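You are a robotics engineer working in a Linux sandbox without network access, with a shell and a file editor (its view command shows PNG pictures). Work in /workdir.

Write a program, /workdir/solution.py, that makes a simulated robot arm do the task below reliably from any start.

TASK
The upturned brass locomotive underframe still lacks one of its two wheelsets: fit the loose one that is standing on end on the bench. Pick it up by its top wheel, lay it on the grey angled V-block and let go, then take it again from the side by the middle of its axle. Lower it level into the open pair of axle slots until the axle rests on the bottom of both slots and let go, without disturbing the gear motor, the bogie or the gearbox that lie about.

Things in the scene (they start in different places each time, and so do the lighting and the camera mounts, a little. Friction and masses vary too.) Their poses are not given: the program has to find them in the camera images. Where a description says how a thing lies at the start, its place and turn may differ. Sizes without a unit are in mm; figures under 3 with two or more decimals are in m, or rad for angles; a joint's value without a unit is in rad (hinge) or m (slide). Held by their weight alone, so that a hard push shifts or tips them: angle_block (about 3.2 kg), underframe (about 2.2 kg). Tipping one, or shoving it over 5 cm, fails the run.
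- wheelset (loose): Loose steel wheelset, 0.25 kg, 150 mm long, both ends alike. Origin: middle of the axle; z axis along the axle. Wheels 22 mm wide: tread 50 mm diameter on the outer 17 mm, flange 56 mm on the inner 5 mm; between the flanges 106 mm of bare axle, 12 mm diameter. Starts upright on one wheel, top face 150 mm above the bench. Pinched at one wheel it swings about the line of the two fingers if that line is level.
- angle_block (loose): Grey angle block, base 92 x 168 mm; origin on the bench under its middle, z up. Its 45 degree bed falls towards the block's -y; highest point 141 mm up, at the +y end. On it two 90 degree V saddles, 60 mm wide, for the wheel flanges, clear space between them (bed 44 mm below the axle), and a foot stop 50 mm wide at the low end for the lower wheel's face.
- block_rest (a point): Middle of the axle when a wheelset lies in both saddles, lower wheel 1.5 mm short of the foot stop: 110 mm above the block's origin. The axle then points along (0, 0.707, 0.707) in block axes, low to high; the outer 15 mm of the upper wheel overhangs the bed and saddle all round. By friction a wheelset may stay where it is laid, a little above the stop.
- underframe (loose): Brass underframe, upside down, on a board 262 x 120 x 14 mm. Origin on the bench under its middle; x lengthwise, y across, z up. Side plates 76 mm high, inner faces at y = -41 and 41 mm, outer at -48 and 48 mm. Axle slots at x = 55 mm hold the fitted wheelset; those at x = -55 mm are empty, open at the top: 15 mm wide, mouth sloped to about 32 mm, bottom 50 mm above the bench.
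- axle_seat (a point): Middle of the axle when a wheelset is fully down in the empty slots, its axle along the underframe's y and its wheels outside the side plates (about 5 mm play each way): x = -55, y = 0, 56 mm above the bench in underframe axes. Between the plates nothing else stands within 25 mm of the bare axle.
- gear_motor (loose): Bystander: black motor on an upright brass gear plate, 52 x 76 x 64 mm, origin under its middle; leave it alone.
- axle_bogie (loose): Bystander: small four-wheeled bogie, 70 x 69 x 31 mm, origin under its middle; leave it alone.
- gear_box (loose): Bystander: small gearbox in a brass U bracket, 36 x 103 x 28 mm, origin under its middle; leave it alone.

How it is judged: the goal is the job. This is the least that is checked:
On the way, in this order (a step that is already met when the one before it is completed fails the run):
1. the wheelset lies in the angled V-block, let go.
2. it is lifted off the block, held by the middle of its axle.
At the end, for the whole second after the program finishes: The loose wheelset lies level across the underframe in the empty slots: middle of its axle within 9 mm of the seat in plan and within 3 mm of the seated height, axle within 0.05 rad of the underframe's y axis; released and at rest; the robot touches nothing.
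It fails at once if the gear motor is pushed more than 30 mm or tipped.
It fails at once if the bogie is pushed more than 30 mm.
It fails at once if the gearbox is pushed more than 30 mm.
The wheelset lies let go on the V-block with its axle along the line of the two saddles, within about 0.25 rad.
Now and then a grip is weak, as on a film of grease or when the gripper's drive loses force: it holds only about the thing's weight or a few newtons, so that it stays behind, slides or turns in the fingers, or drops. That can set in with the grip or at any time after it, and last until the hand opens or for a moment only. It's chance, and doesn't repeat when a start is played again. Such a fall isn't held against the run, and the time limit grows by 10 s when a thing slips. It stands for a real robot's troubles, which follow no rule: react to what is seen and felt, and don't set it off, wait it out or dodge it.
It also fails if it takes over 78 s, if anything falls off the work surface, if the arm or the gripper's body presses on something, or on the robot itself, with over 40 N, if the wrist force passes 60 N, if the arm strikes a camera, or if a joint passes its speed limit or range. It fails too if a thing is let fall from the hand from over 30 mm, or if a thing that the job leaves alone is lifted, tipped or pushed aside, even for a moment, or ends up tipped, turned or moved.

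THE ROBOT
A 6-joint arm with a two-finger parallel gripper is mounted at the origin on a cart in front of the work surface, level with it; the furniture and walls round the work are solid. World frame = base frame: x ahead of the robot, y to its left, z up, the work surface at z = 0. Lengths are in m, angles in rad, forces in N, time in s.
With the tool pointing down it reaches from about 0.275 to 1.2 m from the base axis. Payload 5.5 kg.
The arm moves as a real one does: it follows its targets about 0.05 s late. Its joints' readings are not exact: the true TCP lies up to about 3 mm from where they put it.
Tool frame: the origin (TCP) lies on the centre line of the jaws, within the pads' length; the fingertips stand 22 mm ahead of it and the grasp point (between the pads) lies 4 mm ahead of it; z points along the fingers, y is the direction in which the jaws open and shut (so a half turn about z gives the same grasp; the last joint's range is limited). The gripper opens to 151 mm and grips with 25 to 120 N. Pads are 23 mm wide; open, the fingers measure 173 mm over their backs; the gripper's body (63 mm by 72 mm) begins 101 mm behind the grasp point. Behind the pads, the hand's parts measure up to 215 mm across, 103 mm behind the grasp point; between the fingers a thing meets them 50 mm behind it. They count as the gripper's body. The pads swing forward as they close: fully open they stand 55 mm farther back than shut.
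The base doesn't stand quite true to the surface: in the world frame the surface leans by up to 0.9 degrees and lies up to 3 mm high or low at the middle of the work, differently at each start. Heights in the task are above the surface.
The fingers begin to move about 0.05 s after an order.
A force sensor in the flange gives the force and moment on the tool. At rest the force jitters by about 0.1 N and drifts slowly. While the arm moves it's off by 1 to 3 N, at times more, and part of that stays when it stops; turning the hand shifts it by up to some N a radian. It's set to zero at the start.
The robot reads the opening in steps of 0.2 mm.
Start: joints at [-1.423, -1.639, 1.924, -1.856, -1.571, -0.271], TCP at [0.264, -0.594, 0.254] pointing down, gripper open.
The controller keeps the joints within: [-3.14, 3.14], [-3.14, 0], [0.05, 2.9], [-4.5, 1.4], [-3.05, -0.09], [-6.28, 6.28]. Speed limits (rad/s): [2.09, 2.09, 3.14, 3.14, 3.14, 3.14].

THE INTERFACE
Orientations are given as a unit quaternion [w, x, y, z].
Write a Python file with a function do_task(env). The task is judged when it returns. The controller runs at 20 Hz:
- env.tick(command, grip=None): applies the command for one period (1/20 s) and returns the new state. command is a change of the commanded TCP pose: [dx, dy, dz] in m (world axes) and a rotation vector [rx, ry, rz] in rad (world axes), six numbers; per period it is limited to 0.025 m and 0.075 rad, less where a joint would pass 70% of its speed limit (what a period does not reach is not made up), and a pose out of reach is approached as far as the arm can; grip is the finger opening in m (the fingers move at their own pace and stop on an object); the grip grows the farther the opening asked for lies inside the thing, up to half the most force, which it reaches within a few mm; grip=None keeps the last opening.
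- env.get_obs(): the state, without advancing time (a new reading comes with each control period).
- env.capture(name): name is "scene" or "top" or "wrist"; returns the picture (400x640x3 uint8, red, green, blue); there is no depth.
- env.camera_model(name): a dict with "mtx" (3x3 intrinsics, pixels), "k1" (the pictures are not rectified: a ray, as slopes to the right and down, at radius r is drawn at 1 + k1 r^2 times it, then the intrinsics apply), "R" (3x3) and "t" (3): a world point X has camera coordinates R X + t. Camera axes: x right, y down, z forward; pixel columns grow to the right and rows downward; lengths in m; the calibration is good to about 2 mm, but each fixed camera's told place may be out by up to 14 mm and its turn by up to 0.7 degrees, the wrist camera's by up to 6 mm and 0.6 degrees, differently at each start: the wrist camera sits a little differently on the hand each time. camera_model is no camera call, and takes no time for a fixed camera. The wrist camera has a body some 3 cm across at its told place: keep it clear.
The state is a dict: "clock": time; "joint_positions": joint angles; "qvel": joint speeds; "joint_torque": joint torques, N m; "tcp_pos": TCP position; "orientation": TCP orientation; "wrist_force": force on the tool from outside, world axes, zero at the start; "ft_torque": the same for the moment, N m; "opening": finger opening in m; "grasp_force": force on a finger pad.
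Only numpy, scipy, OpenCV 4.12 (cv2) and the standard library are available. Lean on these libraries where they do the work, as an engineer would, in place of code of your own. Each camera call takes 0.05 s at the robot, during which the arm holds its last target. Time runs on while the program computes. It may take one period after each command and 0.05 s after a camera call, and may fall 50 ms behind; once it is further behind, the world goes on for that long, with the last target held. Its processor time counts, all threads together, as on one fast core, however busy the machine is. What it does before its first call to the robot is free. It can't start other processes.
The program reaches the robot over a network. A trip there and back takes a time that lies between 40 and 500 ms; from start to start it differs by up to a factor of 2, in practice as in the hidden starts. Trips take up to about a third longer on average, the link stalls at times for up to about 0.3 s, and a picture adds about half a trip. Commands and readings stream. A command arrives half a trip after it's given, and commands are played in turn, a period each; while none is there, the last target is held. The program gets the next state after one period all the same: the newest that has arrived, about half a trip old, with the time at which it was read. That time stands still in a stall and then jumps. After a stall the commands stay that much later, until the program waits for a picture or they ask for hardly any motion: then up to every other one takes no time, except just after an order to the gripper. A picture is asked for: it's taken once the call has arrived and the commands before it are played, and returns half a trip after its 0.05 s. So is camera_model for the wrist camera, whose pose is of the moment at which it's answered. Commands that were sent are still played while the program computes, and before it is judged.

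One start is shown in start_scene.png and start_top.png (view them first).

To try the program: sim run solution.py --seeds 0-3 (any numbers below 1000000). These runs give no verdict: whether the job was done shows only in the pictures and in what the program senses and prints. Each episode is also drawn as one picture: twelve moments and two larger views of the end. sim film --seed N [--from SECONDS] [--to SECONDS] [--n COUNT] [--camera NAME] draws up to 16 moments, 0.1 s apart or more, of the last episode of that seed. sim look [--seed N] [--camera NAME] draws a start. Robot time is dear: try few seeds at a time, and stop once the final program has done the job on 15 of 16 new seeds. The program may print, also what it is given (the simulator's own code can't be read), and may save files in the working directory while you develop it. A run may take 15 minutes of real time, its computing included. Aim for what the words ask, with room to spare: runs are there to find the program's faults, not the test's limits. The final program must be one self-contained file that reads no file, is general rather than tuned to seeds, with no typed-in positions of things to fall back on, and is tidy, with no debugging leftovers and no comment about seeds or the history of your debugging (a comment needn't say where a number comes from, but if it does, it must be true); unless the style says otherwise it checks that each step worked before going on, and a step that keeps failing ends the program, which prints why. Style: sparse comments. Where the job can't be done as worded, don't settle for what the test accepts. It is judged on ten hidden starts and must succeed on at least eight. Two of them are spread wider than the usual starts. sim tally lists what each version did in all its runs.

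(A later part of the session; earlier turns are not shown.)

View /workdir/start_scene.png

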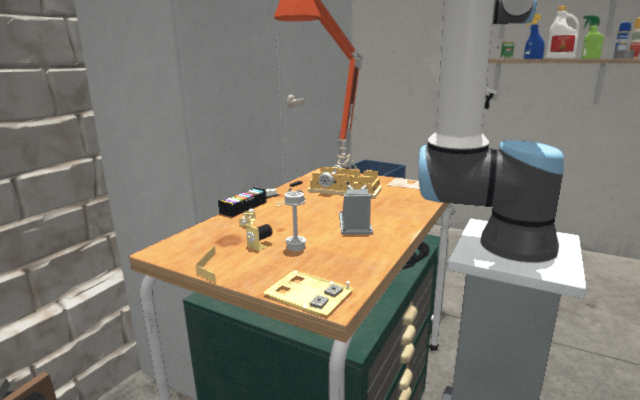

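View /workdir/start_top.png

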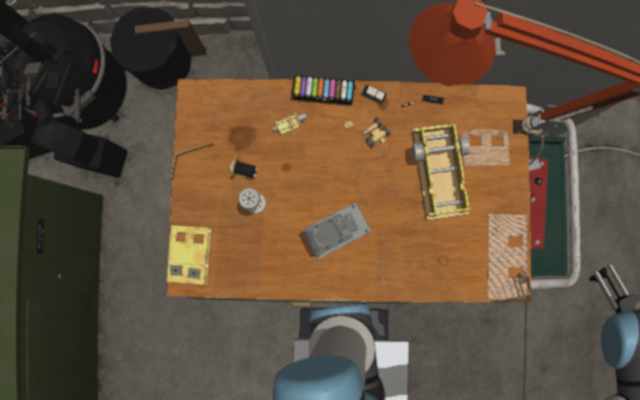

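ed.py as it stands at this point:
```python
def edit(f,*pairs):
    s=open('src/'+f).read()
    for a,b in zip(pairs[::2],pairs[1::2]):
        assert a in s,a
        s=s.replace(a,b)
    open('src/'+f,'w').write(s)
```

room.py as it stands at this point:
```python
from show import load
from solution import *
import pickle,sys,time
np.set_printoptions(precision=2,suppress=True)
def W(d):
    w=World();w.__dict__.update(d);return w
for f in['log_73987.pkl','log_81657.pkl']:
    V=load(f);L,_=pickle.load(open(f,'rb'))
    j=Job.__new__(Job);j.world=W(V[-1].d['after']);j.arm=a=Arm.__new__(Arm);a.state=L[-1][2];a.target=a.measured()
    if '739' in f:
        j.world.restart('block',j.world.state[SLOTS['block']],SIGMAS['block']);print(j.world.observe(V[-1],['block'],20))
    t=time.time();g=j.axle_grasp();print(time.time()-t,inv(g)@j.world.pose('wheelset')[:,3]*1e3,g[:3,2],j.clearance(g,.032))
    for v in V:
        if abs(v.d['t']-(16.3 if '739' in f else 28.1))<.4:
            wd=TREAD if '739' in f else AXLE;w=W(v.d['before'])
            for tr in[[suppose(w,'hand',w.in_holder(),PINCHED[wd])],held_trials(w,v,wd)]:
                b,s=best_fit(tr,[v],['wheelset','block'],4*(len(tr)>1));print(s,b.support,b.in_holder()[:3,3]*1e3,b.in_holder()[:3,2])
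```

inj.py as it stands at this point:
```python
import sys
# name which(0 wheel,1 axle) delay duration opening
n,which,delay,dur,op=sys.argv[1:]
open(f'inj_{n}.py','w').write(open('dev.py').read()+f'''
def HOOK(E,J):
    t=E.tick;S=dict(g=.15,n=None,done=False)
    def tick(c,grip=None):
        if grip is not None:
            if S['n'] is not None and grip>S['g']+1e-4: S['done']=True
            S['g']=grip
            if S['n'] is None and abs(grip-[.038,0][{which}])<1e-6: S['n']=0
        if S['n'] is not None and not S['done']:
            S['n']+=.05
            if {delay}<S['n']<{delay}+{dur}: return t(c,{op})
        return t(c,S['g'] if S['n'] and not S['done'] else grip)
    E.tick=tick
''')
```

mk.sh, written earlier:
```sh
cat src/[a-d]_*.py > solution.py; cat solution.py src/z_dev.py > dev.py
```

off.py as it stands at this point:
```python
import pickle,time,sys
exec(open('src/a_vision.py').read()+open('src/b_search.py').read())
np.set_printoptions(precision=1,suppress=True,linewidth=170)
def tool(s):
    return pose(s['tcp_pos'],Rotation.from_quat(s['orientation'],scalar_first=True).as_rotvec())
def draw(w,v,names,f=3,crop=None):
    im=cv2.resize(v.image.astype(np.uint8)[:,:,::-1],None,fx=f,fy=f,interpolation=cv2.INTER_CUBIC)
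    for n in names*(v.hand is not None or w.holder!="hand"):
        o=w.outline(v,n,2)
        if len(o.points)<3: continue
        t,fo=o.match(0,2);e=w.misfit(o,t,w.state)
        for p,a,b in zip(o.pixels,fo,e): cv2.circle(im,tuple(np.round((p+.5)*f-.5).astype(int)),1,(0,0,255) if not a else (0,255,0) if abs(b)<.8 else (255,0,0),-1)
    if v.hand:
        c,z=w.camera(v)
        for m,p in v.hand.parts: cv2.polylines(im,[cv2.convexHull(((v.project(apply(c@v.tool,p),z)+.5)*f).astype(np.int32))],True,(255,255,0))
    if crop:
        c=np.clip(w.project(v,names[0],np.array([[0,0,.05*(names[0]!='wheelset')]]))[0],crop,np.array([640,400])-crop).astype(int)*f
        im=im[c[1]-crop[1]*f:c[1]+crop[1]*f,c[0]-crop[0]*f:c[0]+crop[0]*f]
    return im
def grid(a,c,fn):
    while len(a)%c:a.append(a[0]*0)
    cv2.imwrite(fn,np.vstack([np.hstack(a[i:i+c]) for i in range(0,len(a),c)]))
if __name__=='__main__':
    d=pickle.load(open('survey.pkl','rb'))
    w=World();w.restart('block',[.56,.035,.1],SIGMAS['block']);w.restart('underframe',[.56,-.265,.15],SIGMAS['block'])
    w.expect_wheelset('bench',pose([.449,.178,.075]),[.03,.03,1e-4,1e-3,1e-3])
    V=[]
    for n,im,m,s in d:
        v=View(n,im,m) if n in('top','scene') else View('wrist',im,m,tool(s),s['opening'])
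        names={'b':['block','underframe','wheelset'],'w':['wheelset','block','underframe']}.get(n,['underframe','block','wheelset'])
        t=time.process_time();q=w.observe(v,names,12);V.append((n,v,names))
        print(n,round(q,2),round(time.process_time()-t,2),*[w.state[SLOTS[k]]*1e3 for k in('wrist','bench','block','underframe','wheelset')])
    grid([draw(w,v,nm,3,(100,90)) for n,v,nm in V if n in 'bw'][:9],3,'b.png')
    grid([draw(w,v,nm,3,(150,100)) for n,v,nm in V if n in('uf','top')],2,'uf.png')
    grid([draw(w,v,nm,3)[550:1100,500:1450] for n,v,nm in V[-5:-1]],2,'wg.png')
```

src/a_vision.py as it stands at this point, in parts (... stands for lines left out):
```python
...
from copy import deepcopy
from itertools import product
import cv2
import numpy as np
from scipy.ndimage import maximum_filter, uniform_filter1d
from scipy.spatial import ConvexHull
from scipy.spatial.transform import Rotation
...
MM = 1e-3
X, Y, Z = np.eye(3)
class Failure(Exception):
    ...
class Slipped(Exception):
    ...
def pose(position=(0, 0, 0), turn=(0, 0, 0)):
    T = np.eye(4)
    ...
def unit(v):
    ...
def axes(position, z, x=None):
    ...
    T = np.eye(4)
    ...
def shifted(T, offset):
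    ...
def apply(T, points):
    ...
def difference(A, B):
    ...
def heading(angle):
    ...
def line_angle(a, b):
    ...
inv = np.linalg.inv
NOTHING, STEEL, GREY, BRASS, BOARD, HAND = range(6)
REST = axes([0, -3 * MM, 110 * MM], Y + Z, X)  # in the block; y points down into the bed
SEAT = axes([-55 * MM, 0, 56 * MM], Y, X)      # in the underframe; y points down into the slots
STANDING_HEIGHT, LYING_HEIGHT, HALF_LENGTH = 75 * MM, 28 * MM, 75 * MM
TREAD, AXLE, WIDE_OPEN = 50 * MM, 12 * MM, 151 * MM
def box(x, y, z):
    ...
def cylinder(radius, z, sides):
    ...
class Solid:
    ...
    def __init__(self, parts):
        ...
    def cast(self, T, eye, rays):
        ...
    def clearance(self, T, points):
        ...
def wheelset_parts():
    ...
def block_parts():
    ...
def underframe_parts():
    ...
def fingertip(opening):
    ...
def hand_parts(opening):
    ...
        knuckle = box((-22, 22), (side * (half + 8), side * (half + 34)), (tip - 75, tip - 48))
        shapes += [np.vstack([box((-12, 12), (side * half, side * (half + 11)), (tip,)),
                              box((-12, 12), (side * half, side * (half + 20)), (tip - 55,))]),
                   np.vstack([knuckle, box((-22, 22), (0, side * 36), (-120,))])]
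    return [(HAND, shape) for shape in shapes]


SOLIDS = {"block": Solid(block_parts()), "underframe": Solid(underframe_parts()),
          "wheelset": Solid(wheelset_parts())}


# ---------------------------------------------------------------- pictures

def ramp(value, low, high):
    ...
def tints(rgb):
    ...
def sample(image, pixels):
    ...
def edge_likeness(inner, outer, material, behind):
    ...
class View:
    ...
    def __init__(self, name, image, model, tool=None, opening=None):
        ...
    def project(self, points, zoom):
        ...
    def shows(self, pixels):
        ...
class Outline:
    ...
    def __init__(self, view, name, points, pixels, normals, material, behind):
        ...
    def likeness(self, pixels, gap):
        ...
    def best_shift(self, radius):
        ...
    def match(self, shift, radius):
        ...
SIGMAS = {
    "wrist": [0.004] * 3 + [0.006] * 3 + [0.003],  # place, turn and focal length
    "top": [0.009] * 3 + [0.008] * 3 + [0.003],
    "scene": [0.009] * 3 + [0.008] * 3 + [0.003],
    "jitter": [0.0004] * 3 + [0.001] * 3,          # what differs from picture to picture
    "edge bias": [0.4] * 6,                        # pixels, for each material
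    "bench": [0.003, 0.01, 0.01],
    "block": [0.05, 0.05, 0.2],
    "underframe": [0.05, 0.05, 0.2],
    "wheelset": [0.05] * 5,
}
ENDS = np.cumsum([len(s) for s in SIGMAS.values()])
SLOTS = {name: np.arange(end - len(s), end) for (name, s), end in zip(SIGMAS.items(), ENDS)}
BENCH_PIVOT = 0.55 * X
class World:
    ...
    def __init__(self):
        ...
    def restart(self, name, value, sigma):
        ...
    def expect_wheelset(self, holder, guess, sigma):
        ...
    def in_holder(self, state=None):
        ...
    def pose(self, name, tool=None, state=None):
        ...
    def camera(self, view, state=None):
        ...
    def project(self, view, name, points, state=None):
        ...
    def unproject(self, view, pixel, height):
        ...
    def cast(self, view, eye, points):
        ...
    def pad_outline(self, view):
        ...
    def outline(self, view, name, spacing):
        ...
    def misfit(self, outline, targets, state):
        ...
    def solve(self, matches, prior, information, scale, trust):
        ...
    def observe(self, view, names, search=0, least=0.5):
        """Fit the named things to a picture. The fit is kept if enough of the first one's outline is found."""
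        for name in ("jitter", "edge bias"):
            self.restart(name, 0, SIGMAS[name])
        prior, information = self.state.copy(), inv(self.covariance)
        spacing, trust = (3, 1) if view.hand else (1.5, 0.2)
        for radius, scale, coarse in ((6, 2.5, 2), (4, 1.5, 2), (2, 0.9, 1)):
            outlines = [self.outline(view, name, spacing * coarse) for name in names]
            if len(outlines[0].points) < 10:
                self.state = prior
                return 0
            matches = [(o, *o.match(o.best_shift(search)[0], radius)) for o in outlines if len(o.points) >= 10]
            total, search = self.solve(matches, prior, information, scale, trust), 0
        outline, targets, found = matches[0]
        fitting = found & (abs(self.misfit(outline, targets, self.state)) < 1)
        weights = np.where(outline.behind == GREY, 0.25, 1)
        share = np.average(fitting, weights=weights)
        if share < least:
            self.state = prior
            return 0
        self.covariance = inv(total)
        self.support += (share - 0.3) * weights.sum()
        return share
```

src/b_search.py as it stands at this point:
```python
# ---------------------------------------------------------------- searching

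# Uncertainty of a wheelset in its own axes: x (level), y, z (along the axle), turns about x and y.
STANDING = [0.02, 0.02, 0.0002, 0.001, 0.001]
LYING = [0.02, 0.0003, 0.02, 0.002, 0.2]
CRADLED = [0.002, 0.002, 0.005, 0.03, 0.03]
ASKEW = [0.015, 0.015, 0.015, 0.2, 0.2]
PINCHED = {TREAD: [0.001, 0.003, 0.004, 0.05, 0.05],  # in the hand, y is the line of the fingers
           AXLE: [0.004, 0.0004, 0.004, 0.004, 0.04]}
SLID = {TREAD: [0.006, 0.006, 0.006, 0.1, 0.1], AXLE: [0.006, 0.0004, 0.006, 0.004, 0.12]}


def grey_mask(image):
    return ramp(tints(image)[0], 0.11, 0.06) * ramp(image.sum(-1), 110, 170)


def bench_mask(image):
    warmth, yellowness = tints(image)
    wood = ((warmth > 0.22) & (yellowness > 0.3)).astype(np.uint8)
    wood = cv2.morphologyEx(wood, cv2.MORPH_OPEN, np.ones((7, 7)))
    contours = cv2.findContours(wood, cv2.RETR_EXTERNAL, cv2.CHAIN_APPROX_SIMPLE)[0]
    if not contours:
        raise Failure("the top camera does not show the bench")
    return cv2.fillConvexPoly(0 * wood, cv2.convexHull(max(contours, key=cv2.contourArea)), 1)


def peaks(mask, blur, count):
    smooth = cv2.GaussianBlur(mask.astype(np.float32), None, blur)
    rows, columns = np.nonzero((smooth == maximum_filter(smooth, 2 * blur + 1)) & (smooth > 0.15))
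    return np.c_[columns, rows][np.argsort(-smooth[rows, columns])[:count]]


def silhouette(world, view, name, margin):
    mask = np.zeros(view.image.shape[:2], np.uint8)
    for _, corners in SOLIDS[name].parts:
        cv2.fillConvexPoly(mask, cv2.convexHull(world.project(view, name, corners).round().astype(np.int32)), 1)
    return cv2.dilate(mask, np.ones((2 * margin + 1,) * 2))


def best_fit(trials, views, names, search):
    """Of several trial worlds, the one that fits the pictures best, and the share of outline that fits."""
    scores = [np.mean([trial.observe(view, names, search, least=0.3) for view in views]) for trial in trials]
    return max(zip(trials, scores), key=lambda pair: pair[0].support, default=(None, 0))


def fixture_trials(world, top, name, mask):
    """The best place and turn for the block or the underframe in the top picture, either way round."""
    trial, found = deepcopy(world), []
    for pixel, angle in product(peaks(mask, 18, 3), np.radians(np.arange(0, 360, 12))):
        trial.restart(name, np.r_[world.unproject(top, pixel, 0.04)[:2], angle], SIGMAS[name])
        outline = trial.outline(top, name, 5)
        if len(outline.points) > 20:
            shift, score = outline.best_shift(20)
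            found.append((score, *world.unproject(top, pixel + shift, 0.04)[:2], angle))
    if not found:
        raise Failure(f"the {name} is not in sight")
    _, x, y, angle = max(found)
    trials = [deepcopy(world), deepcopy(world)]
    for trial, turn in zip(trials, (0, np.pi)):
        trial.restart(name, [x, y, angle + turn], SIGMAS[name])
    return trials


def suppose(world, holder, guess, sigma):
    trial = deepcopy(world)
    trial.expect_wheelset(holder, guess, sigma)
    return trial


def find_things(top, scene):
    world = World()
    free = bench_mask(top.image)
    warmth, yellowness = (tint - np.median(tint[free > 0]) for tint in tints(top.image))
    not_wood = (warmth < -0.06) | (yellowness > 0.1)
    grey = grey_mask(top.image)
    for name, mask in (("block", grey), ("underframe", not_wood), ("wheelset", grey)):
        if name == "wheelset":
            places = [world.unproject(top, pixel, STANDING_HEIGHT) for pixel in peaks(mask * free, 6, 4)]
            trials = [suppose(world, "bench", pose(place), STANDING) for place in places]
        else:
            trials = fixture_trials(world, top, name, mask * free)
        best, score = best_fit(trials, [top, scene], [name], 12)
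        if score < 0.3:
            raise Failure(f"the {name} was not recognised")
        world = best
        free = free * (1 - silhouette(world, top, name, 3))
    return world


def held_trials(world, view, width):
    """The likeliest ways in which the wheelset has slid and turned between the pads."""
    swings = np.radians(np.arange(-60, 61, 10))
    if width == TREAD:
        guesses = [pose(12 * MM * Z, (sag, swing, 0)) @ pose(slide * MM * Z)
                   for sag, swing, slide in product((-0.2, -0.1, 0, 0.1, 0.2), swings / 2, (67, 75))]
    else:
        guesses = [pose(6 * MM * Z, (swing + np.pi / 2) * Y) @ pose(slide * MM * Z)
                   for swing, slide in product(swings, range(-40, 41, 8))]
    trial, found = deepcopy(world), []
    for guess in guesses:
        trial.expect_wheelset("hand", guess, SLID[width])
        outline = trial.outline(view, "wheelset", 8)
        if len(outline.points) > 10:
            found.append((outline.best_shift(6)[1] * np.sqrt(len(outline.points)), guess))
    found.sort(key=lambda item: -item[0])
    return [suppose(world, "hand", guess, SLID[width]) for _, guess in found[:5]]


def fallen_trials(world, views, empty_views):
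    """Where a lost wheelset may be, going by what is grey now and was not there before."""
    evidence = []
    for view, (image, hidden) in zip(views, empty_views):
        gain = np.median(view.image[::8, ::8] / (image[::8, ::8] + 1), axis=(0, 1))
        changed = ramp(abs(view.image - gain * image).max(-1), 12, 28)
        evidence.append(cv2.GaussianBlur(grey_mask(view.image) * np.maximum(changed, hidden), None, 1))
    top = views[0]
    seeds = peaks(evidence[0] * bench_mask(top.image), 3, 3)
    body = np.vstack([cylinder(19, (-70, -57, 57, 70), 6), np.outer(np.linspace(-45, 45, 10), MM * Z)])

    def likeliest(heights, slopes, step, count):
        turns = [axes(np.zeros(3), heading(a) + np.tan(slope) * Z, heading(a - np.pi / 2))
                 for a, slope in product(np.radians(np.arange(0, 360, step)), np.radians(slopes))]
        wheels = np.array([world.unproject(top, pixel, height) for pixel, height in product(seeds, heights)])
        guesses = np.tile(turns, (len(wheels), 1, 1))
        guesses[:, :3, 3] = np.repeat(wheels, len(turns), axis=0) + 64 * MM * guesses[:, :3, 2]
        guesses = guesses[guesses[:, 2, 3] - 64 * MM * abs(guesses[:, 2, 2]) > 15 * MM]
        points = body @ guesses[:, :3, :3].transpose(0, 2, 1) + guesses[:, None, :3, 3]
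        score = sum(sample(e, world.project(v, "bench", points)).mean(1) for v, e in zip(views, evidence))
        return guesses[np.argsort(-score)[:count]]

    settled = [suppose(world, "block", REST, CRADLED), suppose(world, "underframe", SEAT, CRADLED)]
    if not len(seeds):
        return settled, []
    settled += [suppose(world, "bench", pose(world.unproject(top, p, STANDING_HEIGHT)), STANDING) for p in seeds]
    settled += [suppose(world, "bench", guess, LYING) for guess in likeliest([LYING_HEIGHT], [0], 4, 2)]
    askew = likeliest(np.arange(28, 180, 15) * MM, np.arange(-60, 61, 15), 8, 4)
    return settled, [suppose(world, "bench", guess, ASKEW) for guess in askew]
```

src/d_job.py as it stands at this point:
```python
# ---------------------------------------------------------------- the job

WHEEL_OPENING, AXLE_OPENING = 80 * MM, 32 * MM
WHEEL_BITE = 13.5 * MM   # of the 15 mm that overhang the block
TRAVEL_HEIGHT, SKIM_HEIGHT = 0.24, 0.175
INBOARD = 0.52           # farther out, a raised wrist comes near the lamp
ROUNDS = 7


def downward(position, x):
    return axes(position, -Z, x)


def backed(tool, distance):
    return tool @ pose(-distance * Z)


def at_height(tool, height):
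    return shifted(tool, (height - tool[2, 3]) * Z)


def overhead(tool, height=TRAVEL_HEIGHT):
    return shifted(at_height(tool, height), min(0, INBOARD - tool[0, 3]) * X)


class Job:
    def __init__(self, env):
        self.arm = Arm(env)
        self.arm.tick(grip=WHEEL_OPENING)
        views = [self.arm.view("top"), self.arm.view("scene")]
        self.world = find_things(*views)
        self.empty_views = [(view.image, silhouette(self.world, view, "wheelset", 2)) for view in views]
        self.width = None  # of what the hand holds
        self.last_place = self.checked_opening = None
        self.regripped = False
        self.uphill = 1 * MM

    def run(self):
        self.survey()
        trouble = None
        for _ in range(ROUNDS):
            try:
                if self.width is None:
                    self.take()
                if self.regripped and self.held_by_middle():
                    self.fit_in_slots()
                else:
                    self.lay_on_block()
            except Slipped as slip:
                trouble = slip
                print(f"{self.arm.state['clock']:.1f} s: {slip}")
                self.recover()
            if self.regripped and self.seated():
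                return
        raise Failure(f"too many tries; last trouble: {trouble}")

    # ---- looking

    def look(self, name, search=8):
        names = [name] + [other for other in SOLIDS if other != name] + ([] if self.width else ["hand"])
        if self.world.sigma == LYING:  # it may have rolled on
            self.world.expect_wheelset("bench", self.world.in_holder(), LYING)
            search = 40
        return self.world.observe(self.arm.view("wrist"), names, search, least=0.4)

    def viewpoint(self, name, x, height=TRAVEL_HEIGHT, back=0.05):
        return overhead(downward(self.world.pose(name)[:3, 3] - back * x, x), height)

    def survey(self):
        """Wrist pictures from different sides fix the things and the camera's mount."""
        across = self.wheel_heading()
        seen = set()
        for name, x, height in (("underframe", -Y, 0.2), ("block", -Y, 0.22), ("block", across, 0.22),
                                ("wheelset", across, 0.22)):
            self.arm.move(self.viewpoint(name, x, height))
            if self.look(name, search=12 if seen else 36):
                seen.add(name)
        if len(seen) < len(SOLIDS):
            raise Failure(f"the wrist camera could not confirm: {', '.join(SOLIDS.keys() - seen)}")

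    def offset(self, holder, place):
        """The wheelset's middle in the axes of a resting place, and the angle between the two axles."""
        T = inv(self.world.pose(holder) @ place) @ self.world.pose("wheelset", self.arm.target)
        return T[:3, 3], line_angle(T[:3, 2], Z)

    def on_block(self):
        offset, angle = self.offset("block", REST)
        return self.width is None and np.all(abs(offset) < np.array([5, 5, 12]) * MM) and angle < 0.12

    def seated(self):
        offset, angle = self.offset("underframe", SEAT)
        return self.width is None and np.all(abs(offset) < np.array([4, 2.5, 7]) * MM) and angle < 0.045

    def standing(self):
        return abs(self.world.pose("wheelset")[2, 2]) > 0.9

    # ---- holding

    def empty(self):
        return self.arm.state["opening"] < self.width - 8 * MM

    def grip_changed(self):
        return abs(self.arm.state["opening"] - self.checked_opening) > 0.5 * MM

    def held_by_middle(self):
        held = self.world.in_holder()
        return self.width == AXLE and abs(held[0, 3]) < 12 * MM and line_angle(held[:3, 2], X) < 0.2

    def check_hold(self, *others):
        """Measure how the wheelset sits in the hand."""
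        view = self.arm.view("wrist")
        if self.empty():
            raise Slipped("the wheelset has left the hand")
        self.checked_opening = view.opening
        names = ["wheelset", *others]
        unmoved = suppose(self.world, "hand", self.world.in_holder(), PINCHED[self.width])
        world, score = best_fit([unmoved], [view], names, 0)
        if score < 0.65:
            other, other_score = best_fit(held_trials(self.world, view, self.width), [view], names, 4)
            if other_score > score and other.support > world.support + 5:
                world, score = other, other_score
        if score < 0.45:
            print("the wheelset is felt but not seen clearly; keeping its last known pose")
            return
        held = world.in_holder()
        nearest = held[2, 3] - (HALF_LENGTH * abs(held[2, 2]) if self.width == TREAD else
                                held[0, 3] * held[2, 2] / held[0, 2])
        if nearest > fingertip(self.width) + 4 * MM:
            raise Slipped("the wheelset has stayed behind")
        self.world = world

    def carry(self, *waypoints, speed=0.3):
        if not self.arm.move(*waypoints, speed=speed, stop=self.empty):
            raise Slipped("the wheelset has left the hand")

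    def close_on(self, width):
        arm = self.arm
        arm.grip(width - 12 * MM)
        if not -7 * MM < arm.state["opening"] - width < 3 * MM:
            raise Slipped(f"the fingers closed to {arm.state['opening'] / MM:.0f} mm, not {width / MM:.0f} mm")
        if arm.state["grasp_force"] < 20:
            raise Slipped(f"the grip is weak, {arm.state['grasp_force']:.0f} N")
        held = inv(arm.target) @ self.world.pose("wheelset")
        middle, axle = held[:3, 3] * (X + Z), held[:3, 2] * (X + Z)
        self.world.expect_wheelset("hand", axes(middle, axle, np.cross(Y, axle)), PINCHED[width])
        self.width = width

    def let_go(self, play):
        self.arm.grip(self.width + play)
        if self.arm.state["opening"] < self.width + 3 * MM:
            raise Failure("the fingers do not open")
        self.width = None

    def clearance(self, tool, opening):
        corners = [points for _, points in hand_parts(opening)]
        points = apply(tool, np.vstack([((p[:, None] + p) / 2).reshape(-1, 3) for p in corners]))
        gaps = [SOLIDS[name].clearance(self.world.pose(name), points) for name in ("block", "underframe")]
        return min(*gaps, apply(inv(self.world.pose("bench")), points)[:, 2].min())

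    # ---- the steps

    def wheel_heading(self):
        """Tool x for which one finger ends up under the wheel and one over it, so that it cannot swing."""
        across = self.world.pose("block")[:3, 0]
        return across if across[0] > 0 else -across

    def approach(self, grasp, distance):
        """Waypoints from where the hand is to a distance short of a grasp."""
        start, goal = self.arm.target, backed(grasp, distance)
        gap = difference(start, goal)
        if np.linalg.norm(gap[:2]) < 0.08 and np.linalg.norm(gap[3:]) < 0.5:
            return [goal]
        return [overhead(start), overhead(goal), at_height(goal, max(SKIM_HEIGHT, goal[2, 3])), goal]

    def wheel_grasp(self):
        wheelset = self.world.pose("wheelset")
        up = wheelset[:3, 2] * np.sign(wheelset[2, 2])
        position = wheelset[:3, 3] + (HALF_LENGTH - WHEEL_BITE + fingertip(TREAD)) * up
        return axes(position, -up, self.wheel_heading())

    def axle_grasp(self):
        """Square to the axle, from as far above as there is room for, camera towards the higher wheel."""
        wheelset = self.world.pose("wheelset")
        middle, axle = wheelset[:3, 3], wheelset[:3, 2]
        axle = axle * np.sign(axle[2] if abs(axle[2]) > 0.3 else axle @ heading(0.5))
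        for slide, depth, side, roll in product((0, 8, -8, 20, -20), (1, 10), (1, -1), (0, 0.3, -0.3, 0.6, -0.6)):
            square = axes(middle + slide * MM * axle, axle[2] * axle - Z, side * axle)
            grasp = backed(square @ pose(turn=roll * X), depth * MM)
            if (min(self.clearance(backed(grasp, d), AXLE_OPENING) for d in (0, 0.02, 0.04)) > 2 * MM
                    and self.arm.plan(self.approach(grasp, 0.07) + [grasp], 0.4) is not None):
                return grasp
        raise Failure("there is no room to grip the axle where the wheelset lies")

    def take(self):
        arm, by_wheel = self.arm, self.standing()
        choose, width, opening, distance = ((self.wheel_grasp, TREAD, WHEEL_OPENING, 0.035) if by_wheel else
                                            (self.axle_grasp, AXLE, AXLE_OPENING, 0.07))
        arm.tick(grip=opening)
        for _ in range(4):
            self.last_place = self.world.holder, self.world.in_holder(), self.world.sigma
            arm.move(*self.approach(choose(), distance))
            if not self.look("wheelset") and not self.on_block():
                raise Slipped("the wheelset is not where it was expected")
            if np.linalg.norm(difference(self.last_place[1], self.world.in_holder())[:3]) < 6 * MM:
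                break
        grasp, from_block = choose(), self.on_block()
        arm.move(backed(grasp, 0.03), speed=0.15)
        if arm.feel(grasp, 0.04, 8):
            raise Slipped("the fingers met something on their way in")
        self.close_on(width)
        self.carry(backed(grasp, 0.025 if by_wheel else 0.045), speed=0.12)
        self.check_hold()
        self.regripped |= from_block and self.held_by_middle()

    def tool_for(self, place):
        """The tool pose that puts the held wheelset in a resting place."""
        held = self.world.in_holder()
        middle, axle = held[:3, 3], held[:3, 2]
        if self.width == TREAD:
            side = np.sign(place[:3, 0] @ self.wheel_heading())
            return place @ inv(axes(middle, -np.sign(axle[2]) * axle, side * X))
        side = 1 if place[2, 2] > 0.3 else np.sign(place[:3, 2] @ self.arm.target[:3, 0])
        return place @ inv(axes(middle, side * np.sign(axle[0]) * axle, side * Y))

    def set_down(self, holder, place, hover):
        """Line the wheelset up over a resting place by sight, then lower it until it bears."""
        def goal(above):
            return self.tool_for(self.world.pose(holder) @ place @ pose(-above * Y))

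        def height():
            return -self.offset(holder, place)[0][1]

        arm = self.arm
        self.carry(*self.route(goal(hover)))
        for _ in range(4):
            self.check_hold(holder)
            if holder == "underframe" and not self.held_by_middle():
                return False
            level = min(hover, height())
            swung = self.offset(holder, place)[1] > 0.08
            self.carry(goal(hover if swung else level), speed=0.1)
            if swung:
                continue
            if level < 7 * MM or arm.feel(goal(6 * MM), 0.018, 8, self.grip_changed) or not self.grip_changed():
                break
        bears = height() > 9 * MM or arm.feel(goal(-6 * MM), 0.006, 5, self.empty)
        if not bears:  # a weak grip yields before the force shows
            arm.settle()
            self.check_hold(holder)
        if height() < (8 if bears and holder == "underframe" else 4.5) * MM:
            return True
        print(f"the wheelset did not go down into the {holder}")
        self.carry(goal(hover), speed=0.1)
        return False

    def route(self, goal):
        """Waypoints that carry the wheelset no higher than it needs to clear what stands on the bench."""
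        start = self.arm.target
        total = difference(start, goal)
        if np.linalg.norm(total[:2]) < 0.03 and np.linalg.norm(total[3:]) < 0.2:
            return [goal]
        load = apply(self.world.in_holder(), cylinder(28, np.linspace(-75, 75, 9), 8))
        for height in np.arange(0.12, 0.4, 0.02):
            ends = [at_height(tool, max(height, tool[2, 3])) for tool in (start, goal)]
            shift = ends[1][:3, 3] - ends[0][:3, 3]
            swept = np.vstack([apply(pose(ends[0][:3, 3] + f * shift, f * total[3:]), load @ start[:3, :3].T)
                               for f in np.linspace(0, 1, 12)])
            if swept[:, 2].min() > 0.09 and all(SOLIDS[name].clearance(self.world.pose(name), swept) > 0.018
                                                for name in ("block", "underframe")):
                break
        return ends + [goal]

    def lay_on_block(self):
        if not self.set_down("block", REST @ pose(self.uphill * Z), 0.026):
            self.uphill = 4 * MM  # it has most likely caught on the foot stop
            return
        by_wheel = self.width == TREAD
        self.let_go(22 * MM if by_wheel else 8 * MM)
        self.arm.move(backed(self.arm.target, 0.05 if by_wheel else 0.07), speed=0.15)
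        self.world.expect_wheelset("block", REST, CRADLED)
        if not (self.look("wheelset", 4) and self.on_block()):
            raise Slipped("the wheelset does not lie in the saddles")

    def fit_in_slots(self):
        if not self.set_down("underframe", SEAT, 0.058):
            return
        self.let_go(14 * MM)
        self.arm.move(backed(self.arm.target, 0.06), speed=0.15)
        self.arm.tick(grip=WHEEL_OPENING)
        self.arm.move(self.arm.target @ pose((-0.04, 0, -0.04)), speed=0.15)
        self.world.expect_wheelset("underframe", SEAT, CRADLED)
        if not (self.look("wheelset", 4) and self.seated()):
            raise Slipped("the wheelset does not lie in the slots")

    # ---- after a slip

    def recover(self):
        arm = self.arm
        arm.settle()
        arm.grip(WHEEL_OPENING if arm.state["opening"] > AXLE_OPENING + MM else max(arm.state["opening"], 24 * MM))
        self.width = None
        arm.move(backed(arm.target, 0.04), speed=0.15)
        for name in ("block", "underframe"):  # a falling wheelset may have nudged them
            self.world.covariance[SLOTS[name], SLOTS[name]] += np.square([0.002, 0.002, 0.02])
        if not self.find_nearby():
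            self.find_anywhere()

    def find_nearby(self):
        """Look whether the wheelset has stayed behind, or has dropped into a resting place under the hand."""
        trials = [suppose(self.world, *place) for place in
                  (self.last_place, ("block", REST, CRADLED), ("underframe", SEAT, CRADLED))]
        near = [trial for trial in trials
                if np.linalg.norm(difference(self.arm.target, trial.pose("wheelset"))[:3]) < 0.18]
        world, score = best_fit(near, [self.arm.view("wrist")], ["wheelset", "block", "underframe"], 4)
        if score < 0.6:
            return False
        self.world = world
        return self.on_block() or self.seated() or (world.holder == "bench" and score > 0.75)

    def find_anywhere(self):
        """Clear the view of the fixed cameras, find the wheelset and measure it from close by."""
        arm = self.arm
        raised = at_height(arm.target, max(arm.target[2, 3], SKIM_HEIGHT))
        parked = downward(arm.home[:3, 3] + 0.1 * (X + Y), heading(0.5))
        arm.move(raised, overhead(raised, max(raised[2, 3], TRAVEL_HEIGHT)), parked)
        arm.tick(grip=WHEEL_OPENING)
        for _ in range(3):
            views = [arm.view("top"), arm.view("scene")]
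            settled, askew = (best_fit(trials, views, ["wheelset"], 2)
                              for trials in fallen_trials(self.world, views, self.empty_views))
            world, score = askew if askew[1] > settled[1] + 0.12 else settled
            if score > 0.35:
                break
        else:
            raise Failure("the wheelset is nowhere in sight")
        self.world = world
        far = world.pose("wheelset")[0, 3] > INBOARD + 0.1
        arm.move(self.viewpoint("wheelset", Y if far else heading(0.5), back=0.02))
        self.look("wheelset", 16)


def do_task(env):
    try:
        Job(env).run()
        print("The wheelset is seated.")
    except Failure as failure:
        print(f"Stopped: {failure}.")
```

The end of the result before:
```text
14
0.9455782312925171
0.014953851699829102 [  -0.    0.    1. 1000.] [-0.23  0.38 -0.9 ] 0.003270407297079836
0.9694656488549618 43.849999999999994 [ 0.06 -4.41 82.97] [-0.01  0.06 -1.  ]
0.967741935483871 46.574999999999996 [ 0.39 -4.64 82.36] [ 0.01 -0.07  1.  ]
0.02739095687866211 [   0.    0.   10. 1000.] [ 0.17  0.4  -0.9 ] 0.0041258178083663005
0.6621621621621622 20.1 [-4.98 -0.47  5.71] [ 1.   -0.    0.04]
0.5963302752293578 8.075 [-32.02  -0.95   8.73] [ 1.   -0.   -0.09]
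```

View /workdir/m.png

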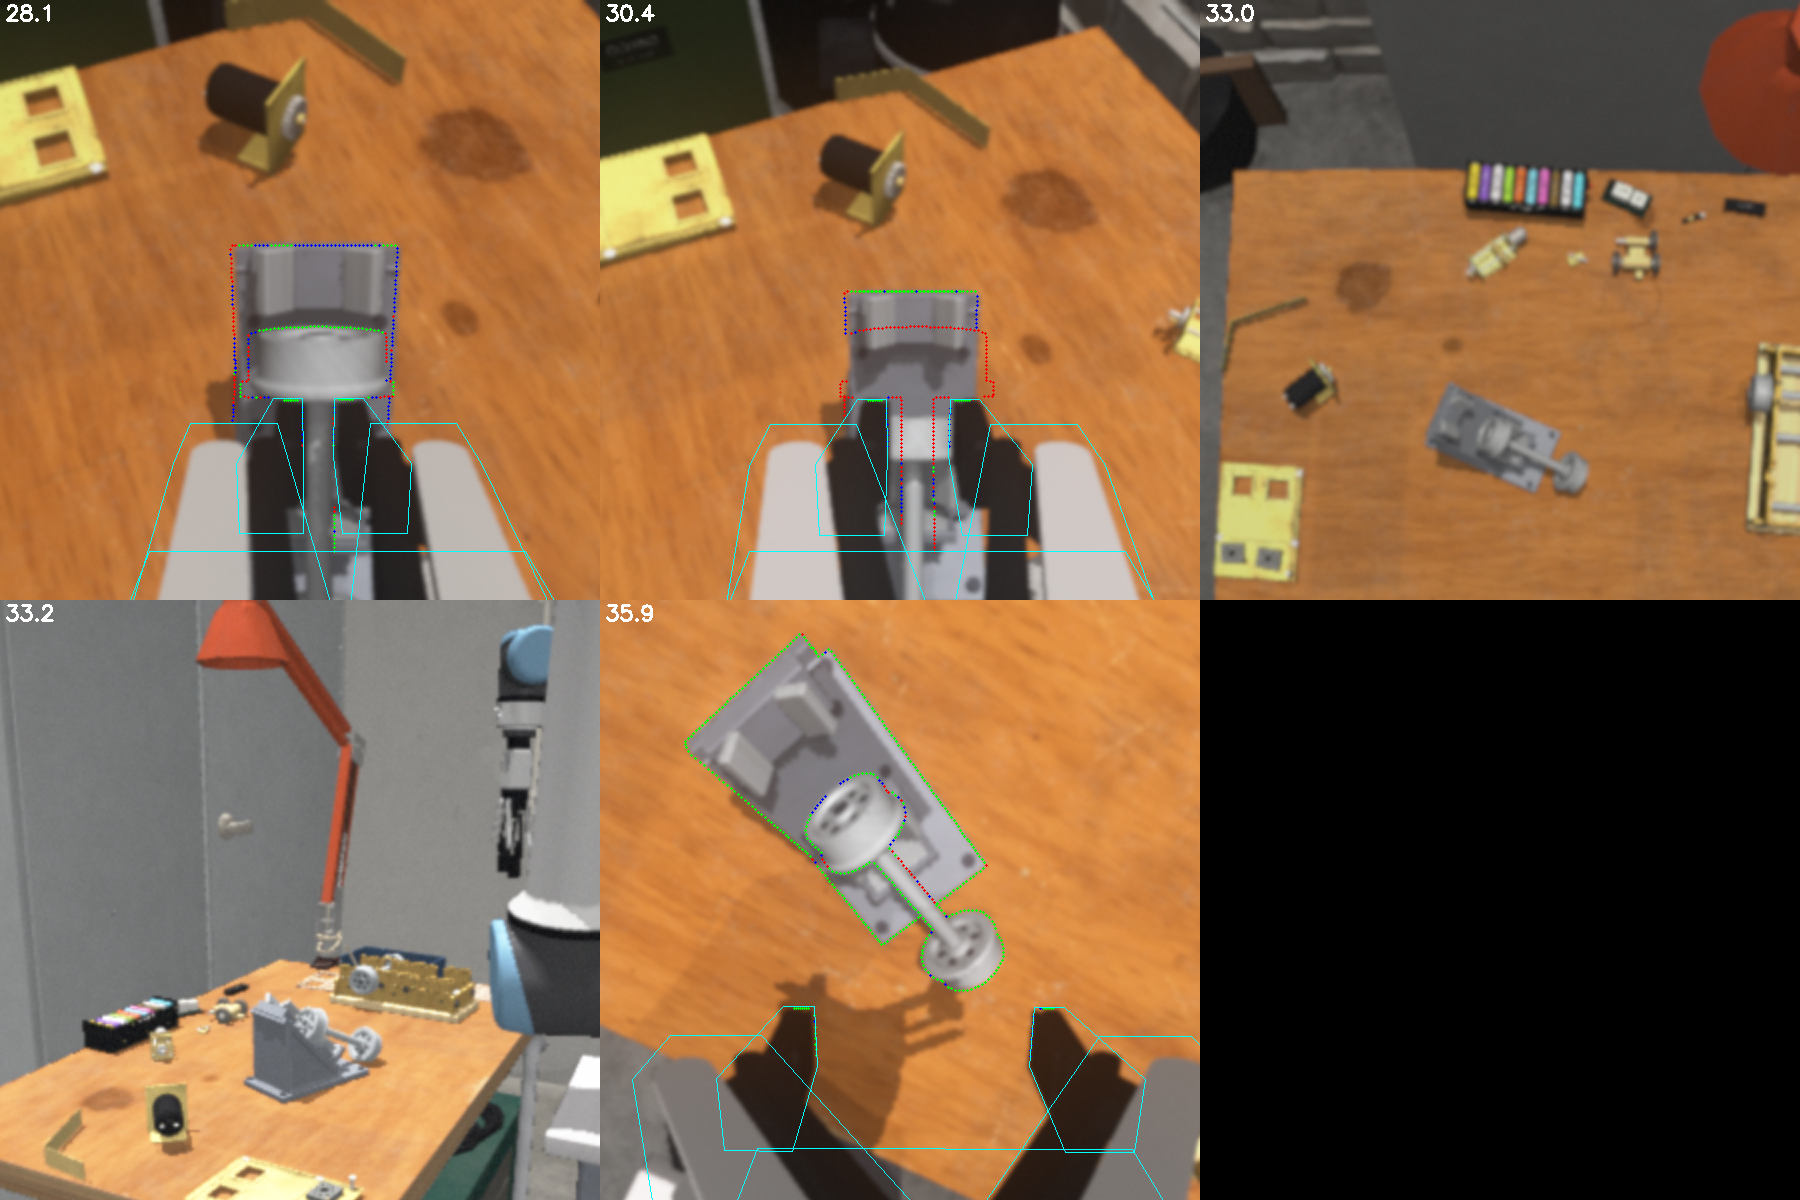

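```bash
cd /workdir; python3 - <<'E'
from ed import edit
s=open('src/a_vision.py').read()
a=s.index('        outline, targets, found = matches[0]')
s=s[:a]+'''        fitting = [found & (abs(self.misfit(o, targets, self.state)) < 1) for o, targets, found in matches]
        share = np.average(fitting[0], weights=np.where(outlines[0].behind == GREY, 0.25, 1))
        if share < least:
            self.state = prior
            return 0
        self.covariance = inv(total)
        self.support += np.sum(np.concatenate(fitting) - 0.25)
        return share


'''
open('src/a_vision.py','w').write(s)
edit('b_search.py','''def find_things''','''def without_wheelset(world):
    trial = deepcopy(world)
    trial.known = list(FIXTURES)
    return trial


def find_things''')
edit('a_vision.py','''SOLIDS = {''','''FIXTURES = ("block", "underframe")
SOLIDS = {''')
edit('d_job.py','in ("block", "underframe")','in FIXTURES','''        if score < 0.65:
''','''        if score < 0.7 or (self.width == AXLE and "block" in others):  # the block's end looks like a wheel
''','if other_score > score and other.support','if other_score and other.support',
'''        self.check_hold()
        self.regripped |= from_block and self.held_by_middle()
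''','''        if by_wheel:
            self.check_hold()
''','grasp, from_block = choose()','grasp, self.from_block = choose()','self.regripped = False','self.from_block = self.regripped = False',
'if self.regripped and self.held_by_middle():','if (self.from_block or self.regripped) and self.held_by_middle():',
'''            if holder == "underframe" and not self.held_by_middle():
                return False
''','''            if holder == "underframe":
                if not self.held_by_middle():
                    print("the wheelset has slid in the hand; back to the block")
                    return False
                self.regripped = True
''',
'''        world, score = best_fit(near, [self.arm.view("wrist")], ["wheelset", "block", "underframe"], 4)
        if score < 0.6:
            return False
''','''        view = self.arm.view("wrist")
        world, score = best_fit(near, [view], ["wheelset", "block"], 4)
        vacant = without_wheelset(self.world)
        vacant.observe(view, ["block"], 4)
        if score < 0.55 or world.support < vacant.support + 10:
            return False
''','''        for _ in range(3):
            views = [arm.view("top"), arm.view("scene")]
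''','''        self.world = without_wheelset(self.world)
        for _ in range(3):
            views = [arm.view("top"), arm.view("scene")]
            for name in FIXTURES:
                self.world.observe(views[0], [name], 10)
''')
edit('d_job.py','''            if swept[:, 2].min() > 0.09 and all(SOLIDS[name].clearance(self.world.pose(name), swept) > 0.018
                                                for name in FIXTURES):
''','''            gap = min(SOLIDS[name].clearance(self.world.pose(name), swept) for name in FIXTURES)
            if gap > 0.018 and swept[:, 2].min() > 0.09:
''')
E
sh mk.sh; python3 room.py; mkdir -p old; mv log_* old; python3 inj.py a 0 2.3 0.9 0.0505;python3 inj.py b 1 1.2 0.6 0.0119; sim run inj_a.py --seeds 8;  sim run inj_b.py --seeds 9
```

```text
0.9455782312925171
0.008220195770263672 [  -0.    0.    1. 1000.] [-0.23  0.38 -0.9 ] 0.003270407297079836
0.9694656488549618 128.5 [ 0.06 -4.41 82.97] [-0.01  0.06 -1.  ]
0.967741935483871 128.25 [ 0.39 -4.64 82.36] [ 0.01 -0.07  1.  ]
0.028313398361206055 [   0.    0.   10. 1000.] [ 0.17  0.4  -0.9 ] 0.0041258178083663005
0.6621621621621622 54.0 [-4.98 -0.47  5.71] [ 1.   -0.    0.04]
0.5963302752293578 86.25 [-32.02  -0.95   8.73] [ 1.   -0.   -0.09]
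seed 8: ran (61.89 s, 3.57 s of it while the program computed)
  peaks (forces smoothed over 0.04 s; joint_speed as a share of its limit): {'wrist_N': 14.72, 'joint_speed': 0.55}
  printed:
       fit block 2 0.96 None
       fit underframe 2 0.78 None
       fit wheelset 4 0.97 bench
      4.4 look underframe 0.76 bench [386. 221.  75.] [  0.  -0. 100.]
      6.4 look block 0.95 bench [384.9 220.9  75. ] [ -0.   0. 100.]
      8.3 look block 0.98 bench [385.6 221.2  75. ] [ -0.   0. 100.]
      9.7 look wheelset 0.97 bench [386.2 220.9  75. ] [  0.   0. 100.]
     10.9 look wheelset 0.99 bench [386.1 221.   75. ] [  0.   0. 100.]
     12.8 feel False short by 0.0
     13.5 close_on 46.8 63
       fit wheelset 1 0.92 hand
     14.5 check_hold [-0.4 -0.  79.9] [   0.2   -0.2 -100. ] 62
    16.6 s: the wheelset has left the hand
       fit wheelset 1 0.0 block
     18.2 find_nearby False
       fit wheelset 7 0.64 bench
       fit wheelset 4 0.94 bench
     24.6 look wheelset 0.95 bench [620.2 105.4  50. ] [-92.3 -15.6  35.1]
     28.5 look wheelset 0.86 bench [619.3 105.7  50.2] [-92.2 -15.4  35.5]
     30.4 feel False short by 0.0
     31.0 close_on 6.2 63
       fit wheelset 1 0.79 hand
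       fit wheelset 5 0.81 hand
     35.0 check_hold [ 0.7  0.4 12.7] [100.    0.3   0.5] 62
     37.0 feel False short by 0.0
     38.7 feel True short by 6.2
     40.3 look wheelset 0.78 block [-0.  -1.3  0. ] 0.005
     41.4 look wheelset 0.74 block [-0.  -1.4  0.1] 0.007
     43.3 feel False short by 0.0
    44.0 s: the grip is weak, 9 N
       fit wheelset 2 0.79 block
     45.5 find_nearby True
     46.6 look wheelset 0.73 block [ 0.  -0.2  0.1] 0.009
     48.5 feel False short by 0.0
     49.1 close_on 8.2 60
       fit wheelset 1 0.93 hand
     52.6 check_hold [-0.2 -0.   2. ] [100.   -0.1   1.8] 60
     56.3 feel False short by 0.0
     57.9 feel True short by 6.9
     60.4 look wheelset 0.83 underframe [ 0.2 -1.4 -0.7] 0.008
    The wheelset is seated.
    log 73987 end 60.4417
    lamp gap 0.003 at 27.5
seed 8 drawn, picture: /workdir/pics/film_29_8.png
1 run
seed 9: ran (66.03 s, 3.38 s of it while the program computed)
  peaks (forces smoothed over 0.04 s; joint_speed as a share of its limit): {'wrist_N': 16.8, 'joint_speed': 0.55}
  printed:
       fit block 2 0.9 None
       fit underframe 2 0.87 None
       fit wheelset 4 0.93 bench
      3.9 look underframe 0.73 bench [503.6 322.5  75. ] [  0.  -0. 100.]
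      5.9 look block 0.99 bench [504.1 323.   75. ] [  0.  -0. 100.]
      7.8 look block 0.97 bench [504.2 324.4  75. ] [ -0.   0. 100.]
      9.2 look wheelset 0.99 bench [503.9 324.7  75. ] [ -0.   0. 100.]
     10.3 look wheelset 0.99 bench [503.6 324.7  75. ] [ -0.   0. 100.]
     11.9 feel False short by 0.0
     12.6 close_on 46.8 63
       fit wheelset 1 0.99 hand
     13.5 check_hold [-0.5  0.1 79.7] [   0.2    0.2 -100. ] 63
       fit wheelset 1 0.84 hand
     16.0 check_hold [-0.4  0.4 80.9] [   0.2   -0.3 -100. ] 63
     18.0 feel False short by 0.0
     19.7 feel True short by 6.1
     21.1 look wheelset 0.94 block [ 0.4 -0.1 -0.1] 0.005
     24.4 look wheelset 0.76 block [ 0.5 -0.2 -0.7] 0.005
     26.3 feel False short by 0.0
     26.9 close_on 8.2 61
    28.3 s: the wheelset has left the hand
       fit wheelset 2 0.5 block
     30.0 find_nearby False
       fit wheelset 7 0.95 bench
       fit wheelset 4 0.92 bench
     35.0 look wheelset 0.96 bench [611.8 -59.4  28.1] [-81.5 -58.    0. ]
     36.8 look wheelset 0.97 bench [611.4 -58.5  28.1] [-81.5 -57.9   0. ]
     38.6 feel False short by 0.0
     39.3 close_on 8.4 60
       fit wheelset 1 0.84 hand
       fit wheelset 5 0.64 hand
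     42.7 check_hold [-0.2  0.3  1.7] [-100.    -0.1   -1. ] 60
     45.5 feel False short by 0.0
     47.2 feel True short by 5.6
     48.8 look wheelset 0.79 block [-0.  -0.5  0.2] 0.004
     49.8 look wheelset 0.83 block [ 0.1 -1.2  0.3] 0.005
     51.7 feel False short by 0.0
     52.3 close_on 8.0 60
       fit wheelset 1 0.8 hand
     55.8 check_hold [-0.3  0.1  4.1] [100.    0.    0.9] 60
     60.3 feel False short by 0.0
     62.2 feel True short by 5.9
     64.6 look wheelset 0.48 underframe [ 0.4 -0.2  0.1] 0.002
    The wheelset is seated.
    log 81657 end 64.5667
    lamp gap 0.063 at 35.8
seed 9 drawn, picture: /workdir/pics/film_30_9.png
1 run
```

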